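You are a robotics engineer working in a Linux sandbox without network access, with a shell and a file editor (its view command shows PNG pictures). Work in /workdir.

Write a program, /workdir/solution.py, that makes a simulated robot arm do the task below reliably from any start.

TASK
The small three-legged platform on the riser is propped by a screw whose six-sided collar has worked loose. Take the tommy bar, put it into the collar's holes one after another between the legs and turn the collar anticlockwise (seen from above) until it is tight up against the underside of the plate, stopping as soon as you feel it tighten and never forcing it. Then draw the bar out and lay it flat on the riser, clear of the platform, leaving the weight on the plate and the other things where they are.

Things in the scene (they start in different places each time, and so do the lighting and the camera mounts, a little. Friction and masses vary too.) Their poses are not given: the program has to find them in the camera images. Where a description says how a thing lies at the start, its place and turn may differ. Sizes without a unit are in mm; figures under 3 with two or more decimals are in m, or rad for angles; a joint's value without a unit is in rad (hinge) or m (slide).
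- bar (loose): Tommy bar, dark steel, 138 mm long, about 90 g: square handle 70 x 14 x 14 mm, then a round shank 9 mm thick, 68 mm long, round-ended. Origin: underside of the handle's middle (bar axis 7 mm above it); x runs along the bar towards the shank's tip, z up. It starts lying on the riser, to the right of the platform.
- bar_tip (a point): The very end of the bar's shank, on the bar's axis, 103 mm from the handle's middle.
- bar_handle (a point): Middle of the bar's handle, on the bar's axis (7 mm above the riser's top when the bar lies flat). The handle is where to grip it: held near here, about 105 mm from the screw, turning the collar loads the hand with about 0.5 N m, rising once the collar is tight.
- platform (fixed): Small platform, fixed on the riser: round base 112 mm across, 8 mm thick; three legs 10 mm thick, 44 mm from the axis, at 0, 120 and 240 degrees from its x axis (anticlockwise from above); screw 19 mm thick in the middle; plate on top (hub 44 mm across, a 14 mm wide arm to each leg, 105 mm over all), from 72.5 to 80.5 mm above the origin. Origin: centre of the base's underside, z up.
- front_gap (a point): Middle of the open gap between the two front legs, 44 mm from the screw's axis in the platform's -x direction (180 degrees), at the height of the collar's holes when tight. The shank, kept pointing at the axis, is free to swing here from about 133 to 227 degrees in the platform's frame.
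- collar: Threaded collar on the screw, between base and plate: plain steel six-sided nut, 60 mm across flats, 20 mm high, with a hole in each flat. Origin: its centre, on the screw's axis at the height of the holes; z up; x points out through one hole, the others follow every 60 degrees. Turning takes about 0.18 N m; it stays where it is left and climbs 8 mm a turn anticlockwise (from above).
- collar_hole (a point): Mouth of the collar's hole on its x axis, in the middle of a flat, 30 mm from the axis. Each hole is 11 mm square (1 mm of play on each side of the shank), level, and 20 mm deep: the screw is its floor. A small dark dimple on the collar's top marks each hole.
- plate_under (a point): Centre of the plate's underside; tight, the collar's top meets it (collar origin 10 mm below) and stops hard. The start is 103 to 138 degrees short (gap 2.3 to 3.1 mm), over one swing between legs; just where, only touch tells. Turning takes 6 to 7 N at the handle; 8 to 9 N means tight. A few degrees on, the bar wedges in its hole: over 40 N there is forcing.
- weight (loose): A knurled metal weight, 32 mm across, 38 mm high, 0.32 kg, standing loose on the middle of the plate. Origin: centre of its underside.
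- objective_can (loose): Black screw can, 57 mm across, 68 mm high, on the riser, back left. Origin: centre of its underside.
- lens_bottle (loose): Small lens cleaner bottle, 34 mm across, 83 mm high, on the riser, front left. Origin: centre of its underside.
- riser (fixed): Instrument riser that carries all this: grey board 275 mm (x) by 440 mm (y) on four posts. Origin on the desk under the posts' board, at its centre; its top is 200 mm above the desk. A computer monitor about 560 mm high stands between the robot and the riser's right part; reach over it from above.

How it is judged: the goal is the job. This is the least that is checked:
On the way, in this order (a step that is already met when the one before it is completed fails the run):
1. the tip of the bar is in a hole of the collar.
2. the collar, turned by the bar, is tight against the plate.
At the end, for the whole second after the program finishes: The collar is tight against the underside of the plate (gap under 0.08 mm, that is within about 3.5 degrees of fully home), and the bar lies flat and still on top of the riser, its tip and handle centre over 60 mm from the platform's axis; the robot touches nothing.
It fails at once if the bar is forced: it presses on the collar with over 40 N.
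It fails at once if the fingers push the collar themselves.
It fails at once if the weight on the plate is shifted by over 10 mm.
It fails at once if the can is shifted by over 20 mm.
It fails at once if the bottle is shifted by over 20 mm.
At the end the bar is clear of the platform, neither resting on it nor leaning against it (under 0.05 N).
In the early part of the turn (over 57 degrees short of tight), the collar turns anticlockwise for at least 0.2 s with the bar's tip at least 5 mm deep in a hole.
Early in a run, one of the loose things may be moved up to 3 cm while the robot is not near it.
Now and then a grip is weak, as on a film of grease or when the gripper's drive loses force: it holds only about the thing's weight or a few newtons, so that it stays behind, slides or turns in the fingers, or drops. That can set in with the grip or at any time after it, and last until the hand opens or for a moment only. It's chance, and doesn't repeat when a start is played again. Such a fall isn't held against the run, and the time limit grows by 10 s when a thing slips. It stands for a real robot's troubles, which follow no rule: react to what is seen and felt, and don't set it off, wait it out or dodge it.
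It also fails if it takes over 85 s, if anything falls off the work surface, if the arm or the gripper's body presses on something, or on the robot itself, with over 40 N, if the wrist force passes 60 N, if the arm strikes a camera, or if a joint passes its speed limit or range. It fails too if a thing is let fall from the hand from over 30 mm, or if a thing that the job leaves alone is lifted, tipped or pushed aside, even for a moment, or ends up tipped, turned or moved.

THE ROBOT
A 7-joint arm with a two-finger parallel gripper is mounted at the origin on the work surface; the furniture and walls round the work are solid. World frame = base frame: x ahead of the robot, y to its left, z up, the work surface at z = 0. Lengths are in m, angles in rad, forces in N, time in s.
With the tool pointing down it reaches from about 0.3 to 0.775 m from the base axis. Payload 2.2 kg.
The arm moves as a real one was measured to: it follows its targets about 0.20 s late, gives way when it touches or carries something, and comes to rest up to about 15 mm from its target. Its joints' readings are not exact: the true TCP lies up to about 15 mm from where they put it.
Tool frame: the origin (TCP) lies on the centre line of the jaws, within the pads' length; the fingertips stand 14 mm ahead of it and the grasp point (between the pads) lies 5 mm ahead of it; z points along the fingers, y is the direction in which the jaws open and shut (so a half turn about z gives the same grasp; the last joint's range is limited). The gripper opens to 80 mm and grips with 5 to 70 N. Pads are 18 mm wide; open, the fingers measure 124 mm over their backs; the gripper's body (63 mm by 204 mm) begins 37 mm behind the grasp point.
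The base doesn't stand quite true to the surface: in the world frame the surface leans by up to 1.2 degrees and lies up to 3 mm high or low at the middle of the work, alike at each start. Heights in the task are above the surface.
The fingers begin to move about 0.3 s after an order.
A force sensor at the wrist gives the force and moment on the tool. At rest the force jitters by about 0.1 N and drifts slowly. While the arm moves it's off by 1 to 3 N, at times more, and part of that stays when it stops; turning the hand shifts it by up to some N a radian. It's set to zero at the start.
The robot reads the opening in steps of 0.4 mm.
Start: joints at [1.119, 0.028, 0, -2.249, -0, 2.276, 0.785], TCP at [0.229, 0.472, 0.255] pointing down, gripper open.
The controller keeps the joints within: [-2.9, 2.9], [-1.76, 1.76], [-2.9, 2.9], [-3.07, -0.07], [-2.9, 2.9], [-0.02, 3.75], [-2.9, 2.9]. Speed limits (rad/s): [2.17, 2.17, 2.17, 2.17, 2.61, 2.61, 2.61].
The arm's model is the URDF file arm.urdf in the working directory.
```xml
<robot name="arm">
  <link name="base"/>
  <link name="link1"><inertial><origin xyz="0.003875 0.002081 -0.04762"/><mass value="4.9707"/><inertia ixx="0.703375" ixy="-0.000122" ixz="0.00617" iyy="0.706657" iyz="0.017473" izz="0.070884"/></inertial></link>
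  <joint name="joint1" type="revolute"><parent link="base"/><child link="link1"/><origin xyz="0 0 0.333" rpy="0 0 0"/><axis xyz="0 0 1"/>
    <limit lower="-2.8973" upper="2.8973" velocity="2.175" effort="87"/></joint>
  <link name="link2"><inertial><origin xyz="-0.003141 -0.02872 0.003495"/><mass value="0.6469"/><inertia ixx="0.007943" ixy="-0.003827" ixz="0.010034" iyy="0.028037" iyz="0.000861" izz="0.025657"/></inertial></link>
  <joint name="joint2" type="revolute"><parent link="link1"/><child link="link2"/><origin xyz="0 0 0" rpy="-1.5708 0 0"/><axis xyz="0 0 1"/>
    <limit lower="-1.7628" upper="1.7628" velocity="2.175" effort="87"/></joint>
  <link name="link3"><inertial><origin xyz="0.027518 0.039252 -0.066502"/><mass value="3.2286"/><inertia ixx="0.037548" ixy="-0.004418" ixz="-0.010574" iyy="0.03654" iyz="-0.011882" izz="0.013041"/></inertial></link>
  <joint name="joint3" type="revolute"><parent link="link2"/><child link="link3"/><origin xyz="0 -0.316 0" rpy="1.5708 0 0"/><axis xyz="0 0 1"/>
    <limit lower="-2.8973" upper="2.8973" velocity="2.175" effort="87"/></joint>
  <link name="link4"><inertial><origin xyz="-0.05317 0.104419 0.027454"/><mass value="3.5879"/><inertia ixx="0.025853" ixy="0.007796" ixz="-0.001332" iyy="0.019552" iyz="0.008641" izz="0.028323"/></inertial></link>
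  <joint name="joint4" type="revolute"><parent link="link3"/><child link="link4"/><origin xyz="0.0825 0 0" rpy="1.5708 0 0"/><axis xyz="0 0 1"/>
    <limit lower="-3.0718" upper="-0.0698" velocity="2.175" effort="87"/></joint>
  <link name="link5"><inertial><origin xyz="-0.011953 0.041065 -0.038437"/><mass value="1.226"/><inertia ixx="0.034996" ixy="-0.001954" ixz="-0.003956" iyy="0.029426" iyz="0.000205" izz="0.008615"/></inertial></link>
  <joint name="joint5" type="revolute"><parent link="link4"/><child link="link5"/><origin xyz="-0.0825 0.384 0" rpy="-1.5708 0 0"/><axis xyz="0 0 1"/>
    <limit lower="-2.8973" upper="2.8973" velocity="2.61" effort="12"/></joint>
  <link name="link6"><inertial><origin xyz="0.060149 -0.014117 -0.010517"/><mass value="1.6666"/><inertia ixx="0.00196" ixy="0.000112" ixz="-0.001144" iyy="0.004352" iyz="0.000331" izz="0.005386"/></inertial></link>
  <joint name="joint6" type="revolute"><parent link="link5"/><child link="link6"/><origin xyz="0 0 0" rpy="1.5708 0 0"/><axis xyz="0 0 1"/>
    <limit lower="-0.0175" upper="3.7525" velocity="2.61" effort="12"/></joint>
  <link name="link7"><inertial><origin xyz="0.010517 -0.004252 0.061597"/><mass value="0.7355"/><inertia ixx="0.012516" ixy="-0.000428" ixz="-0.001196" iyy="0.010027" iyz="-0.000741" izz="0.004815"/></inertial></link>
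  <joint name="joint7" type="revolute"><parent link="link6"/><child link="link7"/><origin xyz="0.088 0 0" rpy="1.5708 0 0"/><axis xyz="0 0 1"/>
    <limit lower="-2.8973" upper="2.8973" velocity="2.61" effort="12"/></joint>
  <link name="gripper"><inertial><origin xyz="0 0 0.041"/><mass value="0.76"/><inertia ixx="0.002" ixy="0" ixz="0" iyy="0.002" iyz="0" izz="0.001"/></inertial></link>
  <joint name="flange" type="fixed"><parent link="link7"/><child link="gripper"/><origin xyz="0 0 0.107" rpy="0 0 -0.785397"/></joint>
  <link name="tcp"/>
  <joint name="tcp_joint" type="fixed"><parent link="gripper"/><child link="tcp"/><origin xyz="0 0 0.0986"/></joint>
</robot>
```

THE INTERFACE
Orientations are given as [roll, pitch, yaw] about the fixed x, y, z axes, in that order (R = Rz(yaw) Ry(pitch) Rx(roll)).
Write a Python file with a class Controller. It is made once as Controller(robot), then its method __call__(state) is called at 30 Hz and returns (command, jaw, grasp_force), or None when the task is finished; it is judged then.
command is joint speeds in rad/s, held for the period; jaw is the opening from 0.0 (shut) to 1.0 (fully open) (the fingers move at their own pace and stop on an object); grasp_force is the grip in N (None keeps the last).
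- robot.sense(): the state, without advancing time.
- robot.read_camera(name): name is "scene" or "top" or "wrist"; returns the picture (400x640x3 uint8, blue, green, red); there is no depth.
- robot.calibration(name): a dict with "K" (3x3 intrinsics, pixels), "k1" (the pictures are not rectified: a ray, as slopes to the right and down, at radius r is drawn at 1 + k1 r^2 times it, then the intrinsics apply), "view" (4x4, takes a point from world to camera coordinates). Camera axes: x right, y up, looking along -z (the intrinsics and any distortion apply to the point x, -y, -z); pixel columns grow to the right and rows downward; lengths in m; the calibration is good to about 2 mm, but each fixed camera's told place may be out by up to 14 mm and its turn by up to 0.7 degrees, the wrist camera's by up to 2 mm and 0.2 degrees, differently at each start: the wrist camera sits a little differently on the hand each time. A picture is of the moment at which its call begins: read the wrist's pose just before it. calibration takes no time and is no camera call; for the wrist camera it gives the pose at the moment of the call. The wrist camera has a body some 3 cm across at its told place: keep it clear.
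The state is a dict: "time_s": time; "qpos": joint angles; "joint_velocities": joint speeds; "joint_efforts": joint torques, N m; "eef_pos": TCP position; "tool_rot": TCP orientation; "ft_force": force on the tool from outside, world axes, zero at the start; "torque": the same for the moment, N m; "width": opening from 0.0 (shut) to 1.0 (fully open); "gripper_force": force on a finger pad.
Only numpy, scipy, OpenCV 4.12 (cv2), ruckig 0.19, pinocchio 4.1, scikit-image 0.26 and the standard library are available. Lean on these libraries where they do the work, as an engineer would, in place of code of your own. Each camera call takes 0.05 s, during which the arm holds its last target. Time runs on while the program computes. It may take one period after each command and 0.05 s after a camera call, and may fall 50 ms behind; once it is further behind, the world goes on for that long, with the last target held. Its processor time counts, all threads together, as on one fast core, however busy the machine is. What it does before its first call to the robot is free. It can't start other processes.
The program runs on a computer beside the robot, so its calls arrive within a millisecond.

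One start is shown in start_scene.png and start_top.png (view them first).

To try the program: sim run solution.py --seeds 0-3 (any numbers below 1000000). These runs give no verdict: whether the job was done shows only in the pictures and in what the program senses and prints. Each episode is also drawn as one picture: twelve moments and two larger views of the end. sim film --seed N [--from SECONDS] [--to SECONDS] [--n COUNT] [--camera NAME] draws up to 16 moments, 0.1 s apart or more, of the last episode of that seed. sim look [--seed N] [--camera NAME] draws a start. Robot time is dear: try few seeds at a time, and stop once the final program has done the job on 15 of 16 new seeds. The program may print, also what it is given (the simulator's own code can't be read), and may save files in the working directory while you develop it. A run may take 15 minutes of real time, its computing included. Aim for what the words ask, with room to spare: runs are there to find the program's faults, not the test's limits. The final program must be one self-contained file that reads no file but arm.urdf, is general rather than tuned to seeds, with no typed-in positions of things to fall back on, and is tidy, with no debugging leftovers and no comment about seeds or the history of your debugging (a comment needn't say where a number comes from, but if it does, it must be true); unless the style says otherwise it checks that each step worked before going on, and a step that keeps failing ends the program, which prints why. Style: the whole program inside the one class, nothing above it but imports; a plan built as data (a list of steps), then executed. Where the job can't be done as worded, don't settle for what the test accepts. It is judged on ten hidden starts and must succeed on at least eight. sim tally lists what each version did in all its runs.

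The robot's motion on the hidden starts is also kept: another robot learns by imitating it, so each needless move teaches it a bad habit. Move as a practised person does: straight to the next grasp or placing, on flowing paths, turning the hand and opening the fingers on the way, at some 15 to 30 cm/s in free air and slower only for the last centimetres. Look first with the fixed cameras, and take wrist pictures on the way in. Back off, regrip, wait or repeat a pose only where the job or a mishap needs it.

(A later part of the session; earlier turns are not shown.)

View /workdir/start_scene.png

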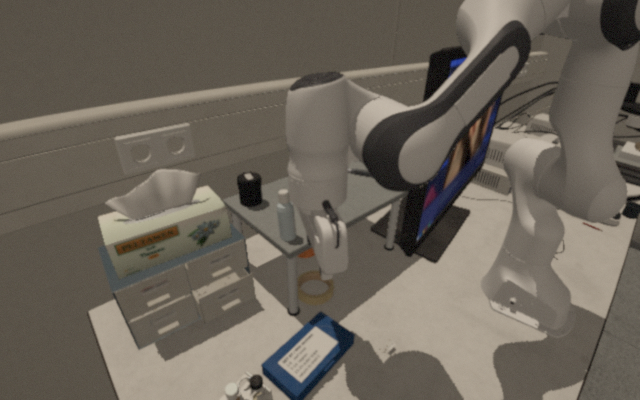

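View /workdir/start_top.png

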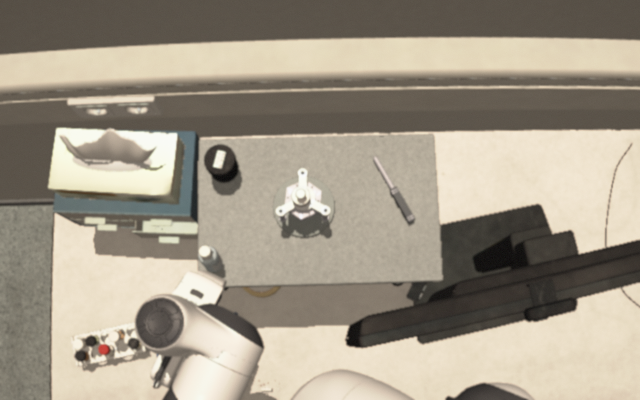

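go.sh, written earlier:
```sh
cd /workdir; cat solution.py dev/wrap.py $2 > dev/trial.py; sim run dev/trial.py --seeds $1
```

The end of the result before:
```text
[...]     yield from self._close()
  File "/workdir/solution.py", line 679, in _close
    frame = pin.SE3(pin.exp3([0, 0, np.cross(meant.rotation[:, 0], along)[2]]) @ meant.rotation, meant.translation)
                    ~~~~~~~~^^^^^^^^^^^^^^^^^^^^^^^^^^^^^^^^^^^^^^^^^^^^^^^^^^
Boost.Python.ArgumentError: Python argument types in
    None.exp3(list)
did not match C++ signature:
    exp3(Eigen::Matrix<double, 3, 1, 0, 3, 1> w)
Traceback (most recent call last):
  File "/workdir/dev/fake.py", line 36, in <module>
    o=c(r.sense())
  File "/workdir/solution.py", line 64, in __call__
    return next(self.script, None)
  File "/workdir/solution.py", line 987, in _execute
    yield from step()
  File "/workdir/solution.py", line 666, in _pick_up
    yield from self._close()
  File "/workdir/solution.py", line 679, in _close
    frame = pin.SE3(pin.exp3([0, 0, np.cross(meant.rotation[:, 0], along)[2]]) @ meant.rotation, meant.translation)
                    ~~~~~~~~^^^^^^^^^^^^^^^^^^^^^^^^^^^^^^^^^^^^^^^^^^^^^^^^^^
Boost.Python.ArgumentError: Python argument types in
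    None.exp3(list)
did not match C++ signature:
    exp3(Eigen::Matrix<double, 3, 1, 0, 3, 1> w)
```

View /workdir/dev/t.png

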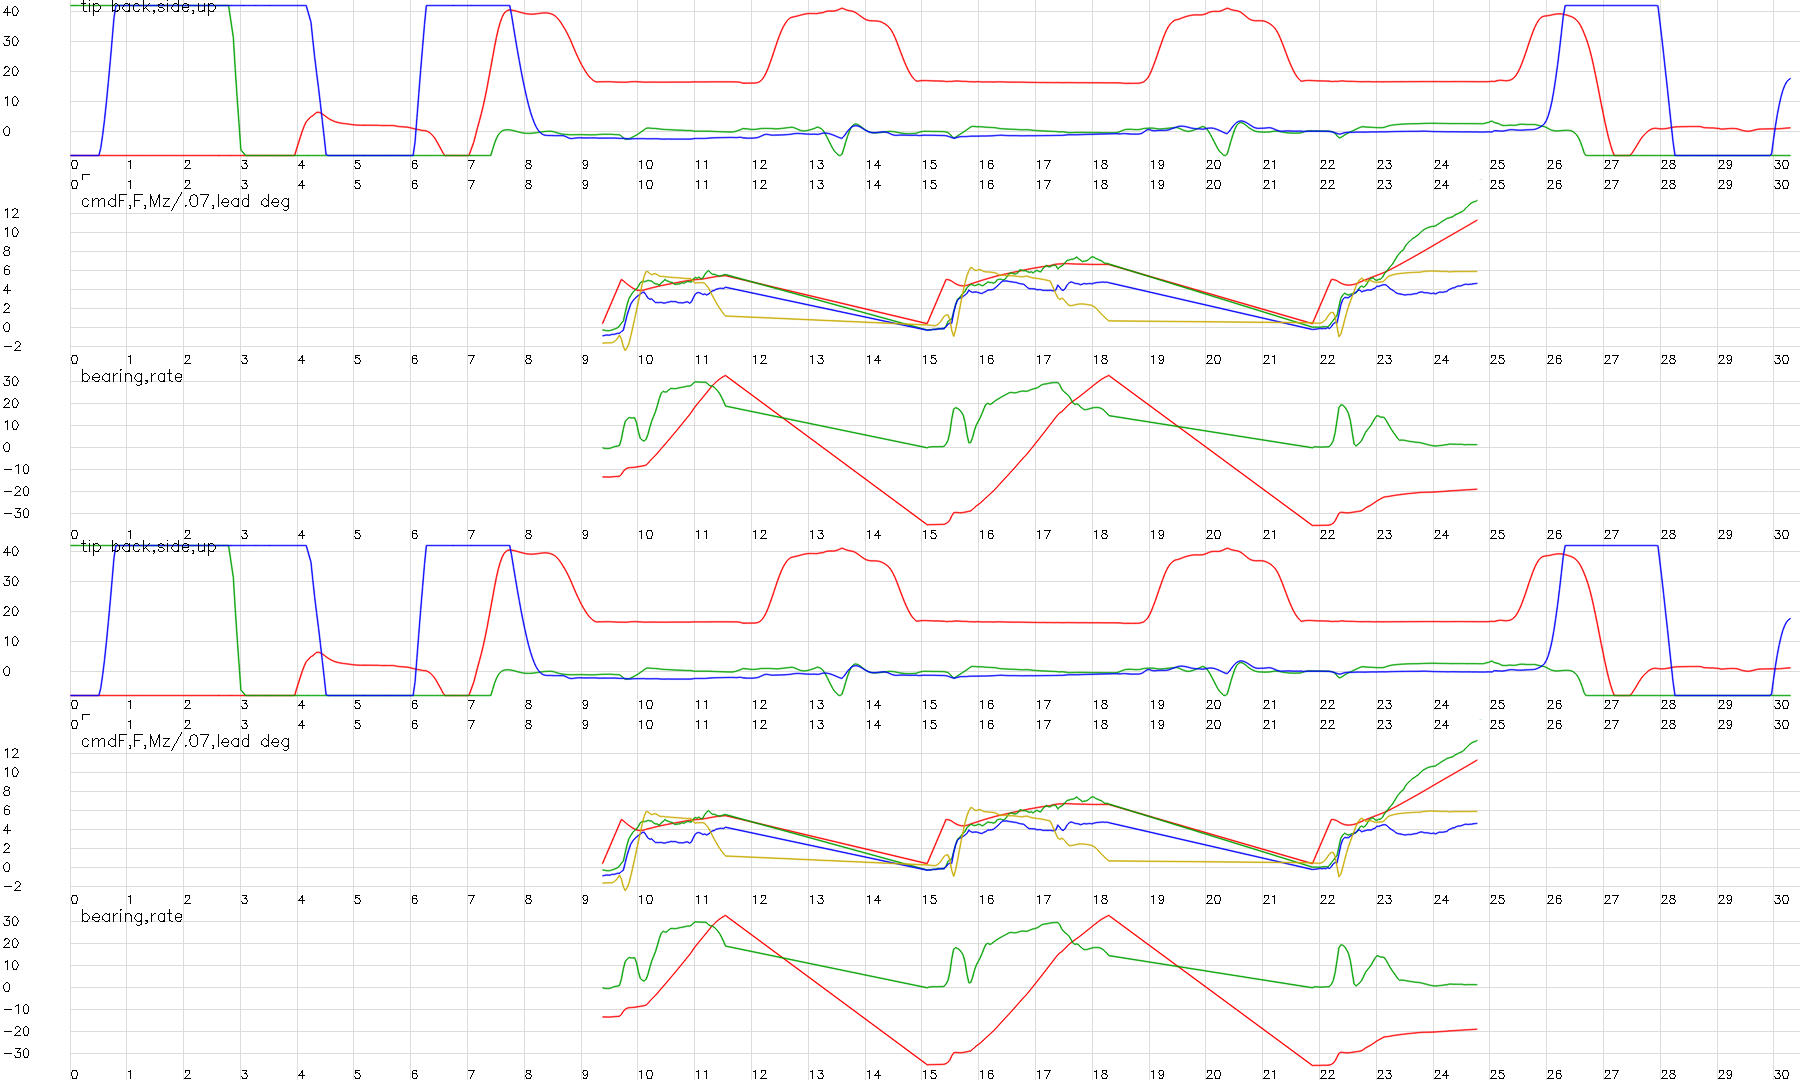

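```bash
cd /workdir; cat > dev/ed.py <<'E'
class Ed:
    def __init__(s,f='solution.py'): s.f=f;s.s=open(f).read()
    def rep(s,a,b):
        assert s.s.count(a)==1,(s.s.count(a),a);s.s=s.s.replace(a,b)
    def between(s,a,b,new):
        i=s.s.index(a);j=s.s.index(b,i) if b else len(s.s);s.s=s.s[:i]+new+s.s[j:]
    def save(s): open(s.f,'w').write(s.s)
E
python - <<'E'
from dev.ed import Ed
e=Ed()
e.between("        along = np.r_[tip.rotation[:2, 0], 0]","        shift = self._find_stripes(view, frame, 1, 0.02","""        askew = np.cross(meant.rotation[:, 0], tip.rotation[:, 0])[2]
        frame = pin.SE3(pin.rpy.rpyToMatrix(0, 0, askew) @ meant.rotation, meant.translation)
""")
e.rep("""        self._move(0.6, **grasp)
""","""        if np.linalg.norm(grasp["aim"] - self.goal["aim"]) > 0.01:
            self._brake()
            self._move(0.7, **{**grasp, "aim": np.r_[grasp["aim"][:2], self.goal["aim"][2]]})
            end = self._move(1.0, 0.4, aim=grasp["aim"])
        self._move(0.6, **grasp)
""")
e.between('''        """How far the bar seems''','''    def _next_hole''','''        """How far the bar seems to have moved since it was gripped, or None if it is not to be seen."""
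        return self._find_stripes(view._replace(from_work=pin.SE3.Identity()), self.tip_in_camera, 1, 0.03, 0.002)

    def _check_hold(self):
        """Looks at the platform and at the bar in the hand; a doubtful picture is taken again."""
        for _ in range(2):
            shift = self._shift_in_hand((yield from self._watch_platform()))
            if shift is not None and abs(shift[0]) < 0.0006:
                self.tip_in_camera = self.tip_in_camera * pin.SE3(np.eye(3), shift * [0, 0.3, 0])
                return
        raise self.Slip("the bar has moved in the fingers")

''')
e.rep("self._depth() + shift <","self._depth() + shift[0] <");e.rep("[shift, 0, 0, 0, 0]","[shift[0], 0, 0, 0, 0]")
e.save()
e=Ed('dev/wrap.py');e.rep("round(float(r)*1e3,2)","(r[:2]*1e3).round(2).tolist()");e.save()
E
wc solution.py; grep -c "def " solution.py; grep "def " solution.py | sort | uniq -d;  python -m dev.fake 1.5; cp dev/t.png dev/t2.png;  python -m dev.fake -1.5; python -c "
import cv2,numpy as np
a,b=cv2.imread('dev/t2.png'),cv2.imread('dev/t.png');cv2.imwrite('dev/t.png',np.vstack([a[180:360],a[-360:],b[180:360],b[-360:]]))"
```

View /workdir/dev/t.png

```text
  999  6025 54236 solution.py
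81
Done: the collar is tight after 117 degrees and the bar is laid down.
0.4188790204786391 -0.7091913008656604 0.5474457605702568 0.013226931942784745 {'aim': array([0.448 , 0.0952, 0.207 ]), 'heading': np.float64(0.2617993877991496), 'back': np.float64(-0.088), 'hold': array([0.088 , 0.    , 0.0108, 0.    , 0.    ]), 'lean': 0.0, 'pitch': 0.0, 'elbow': 1.0, 'arm': array([0., 0., 0., 0., 0., 0., 0., 0., 0.])}
Done: the collar is tight after 120 degrees and the bar is laid down.
0.4188790204786391 -0.7091913008656604 0.5474457605702568 0.013226931942784745 {'aim': array([0.448 , 0.0952, 0.207 ]), 'heading': np.float64(0.2617993877991496), 'back': np.float64(-0.088), 'hold': array([0.088 , 0.    , 0.0108, 0.    , 0.    ]), 'lean': 0.0, 'pitch': 0.0, 'elbow': 1.0, 'arm': array([0., 0., 0., 0., 0., 0., 0., 0., 0.])}
```

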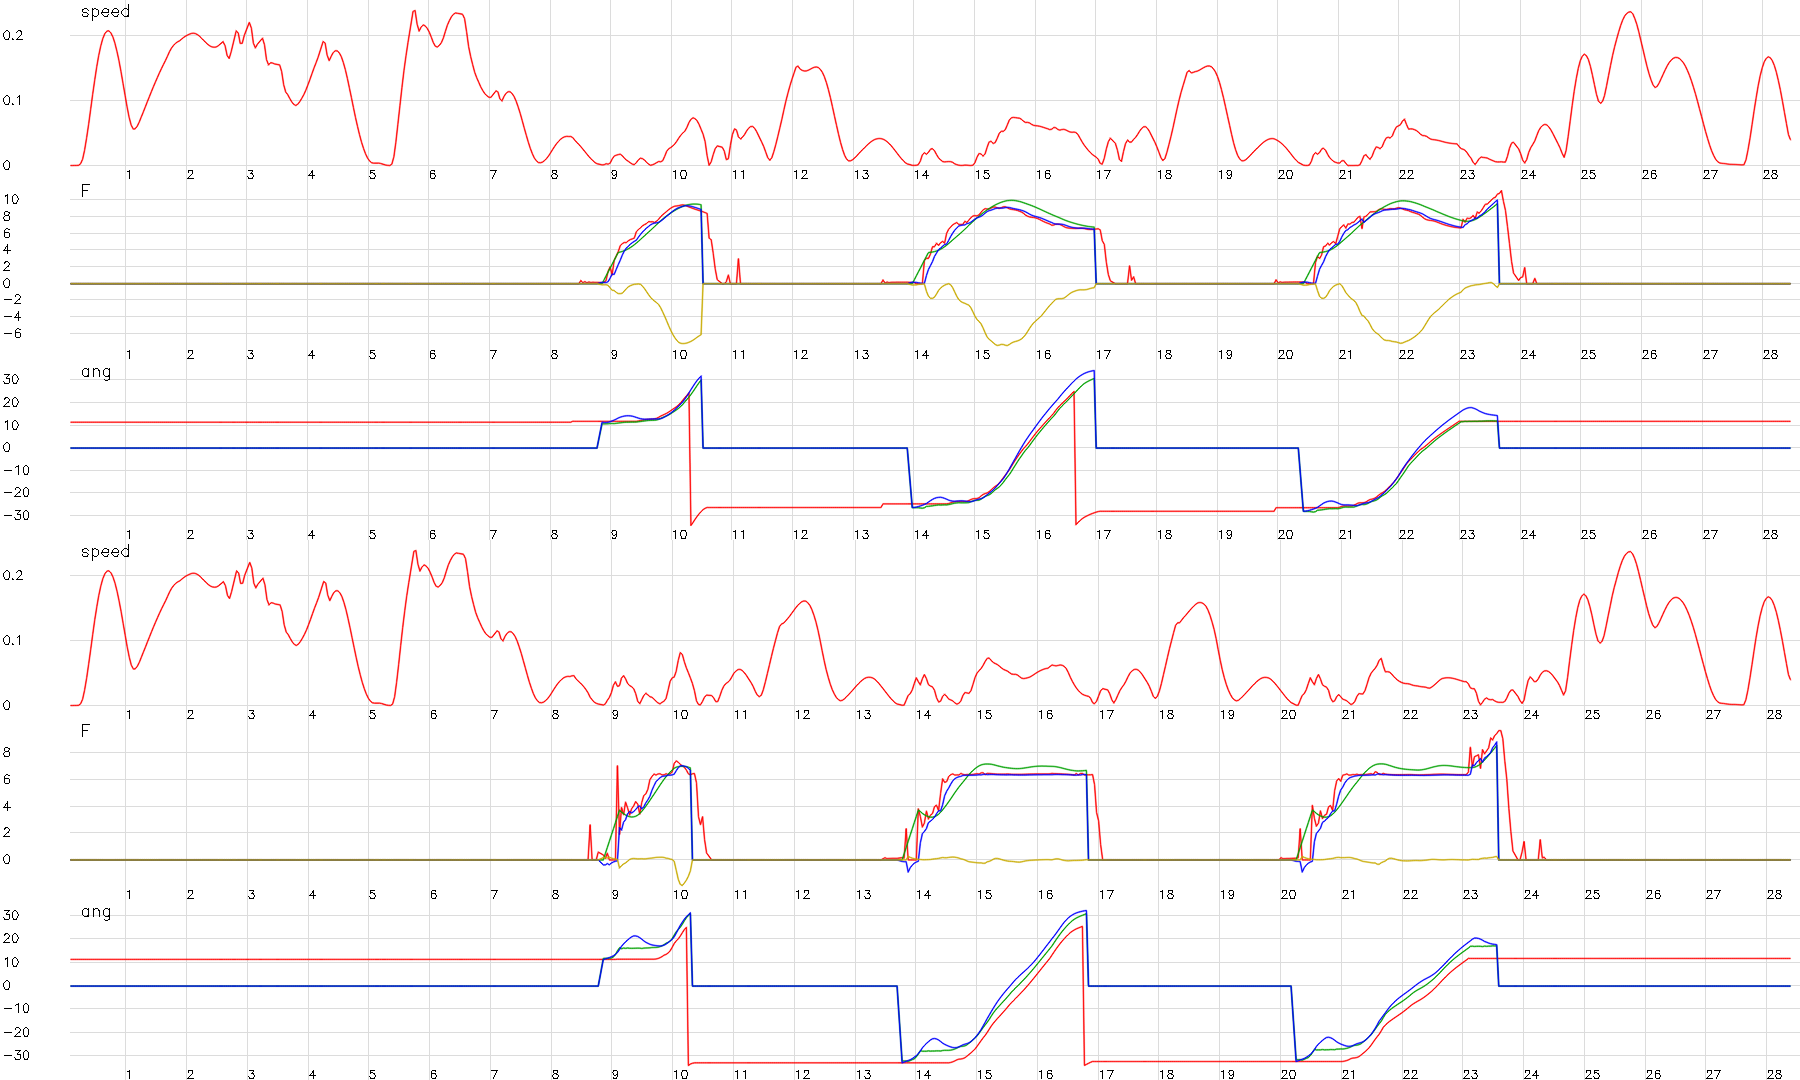

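```bash
cd /workdir; python - <<'E'
from dev.ed import Ed
e=Ed()
e.rep("""            rate = min(rate + 1.2 * self.DT, wanted,""","""            rate = min(rate + 1.2 * self.DT * (self.now > began + 0.3), wanted,""")
e.rep("(14 if self.now < began + 0.3 else","(14 if self.now < began + 0.44 else")
e.rep("            leash = bearing","            if self.now < began + 0.44:\n                pace[-1] += 0.3 * max(bearing - pace[-1], 0)\n            leash = bearing")
e.save()
E
sh dev/go.sh 0-0; python -m dev.show 1
```

View /workdir/dev/t.png

```text
seed 0: ran (29.82 s, 0.05 s of it while the program computed)
  peaks (forces smoothed over 0.04 s; joint_speed as a share of its limit): {'wrist_N': 10.52, 'joint_speed': 0.65}
  printed:
       see_bar True [ -49.6 -188.1    8.1] 15.9 0.8 0.14
       see_bar True [ -49.7 -189.     8.4] 17.2 0.78 0.15
       see_bar True [ -48.7 -189.6    8.1] 17.0 0.86 0.15
    Done: the collar is tight after 106 degrees and the bar is laid down.
    0.0_survey(0) 0.1_set_out(0) 3.4_pick_up(0) 5.4_carry(0) 8.0_insert(0) 9.1_turn(0) 11.9_withdraw(44) 12.5_change_hole(44) 13.8_insert(44) 15.0_turn(44) 18.4_withdraw(103) 19.0_change_hole(103) 20.4_insert(103) 21.5_turn(103) 23.6_withdraw(106) 24.2_lay_down(106) 28.4_check_end(106) 28.5_check_end(106)
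    shifts [(5.8, [0.01, -0.05], 0.15), (6.8, [0.01, -0.25], 0.15), (7.4, [0.01, 0.17], 0.15), (9.1, [0.02, -0.01], 0.15), (11.9, [-0.03, 0.12], 0.15), (12.5, [-0.0, 0.05], 0.15), (15.0, [0.03, -0.03], 0.15), (18.4, [-0.01, 0.04], 0.15), (19.0, [-0.0, 0.03], 0.15), (21.5, [0.03, -0.03], 0.15), (23.6, [0.04, 0.05], 0.15), (24.2, [0.01, -0.05], 0.15)]
    collar [[-14.9, 0.1], [29.5, -0.6], [-31.1, 0.1], [29.4, -1.2], [-31.9, 0.3], [-25.3, -3.2]]
    hold [0.088  0.     0.0108 0.     0.    ] [ 0.0878 -0.0001  0.0101  0.0003  0.    ]
    cal [-0.0077  0.0039  0.0027 -0.0077  0.0287 -0.0103  0.0091  0.0065 -0.0072  0.0004 -0.0019  0.0002 -0.0004  0.0005  0.0002  0.4808  0.2591  0.2087 -0.1509]
    [(2.6, (3, 4.7)), (2.8, (3, 3.0)), (3.0, (3, 3.1)), (3.2, (3, 2.9)), (6.8, (2, 2.2)), (7.4, (1, 0.2)), (9.1, (2, 2.0)), (11.9, (1, 0.2)), (12.5, (1, 0.1)), (15.0, (1, 0.0)), (18.4, (1, 0.1)), (19.0, (1, 0.1)), (21.5, (1, 0.0)), (23.6, (1, 0.5)), (24.2, (1, 0.3))]
    swing [ 24.     -40.9264  33.0736] 0.012292792483768956 loose {'can': array([0.046, 0.156]), 'bottle': array([-0.13 ,  0.152])}
    saved 1
seed 0 drawn, picture: /workdir/pics/film_4_0.png
1 run
```

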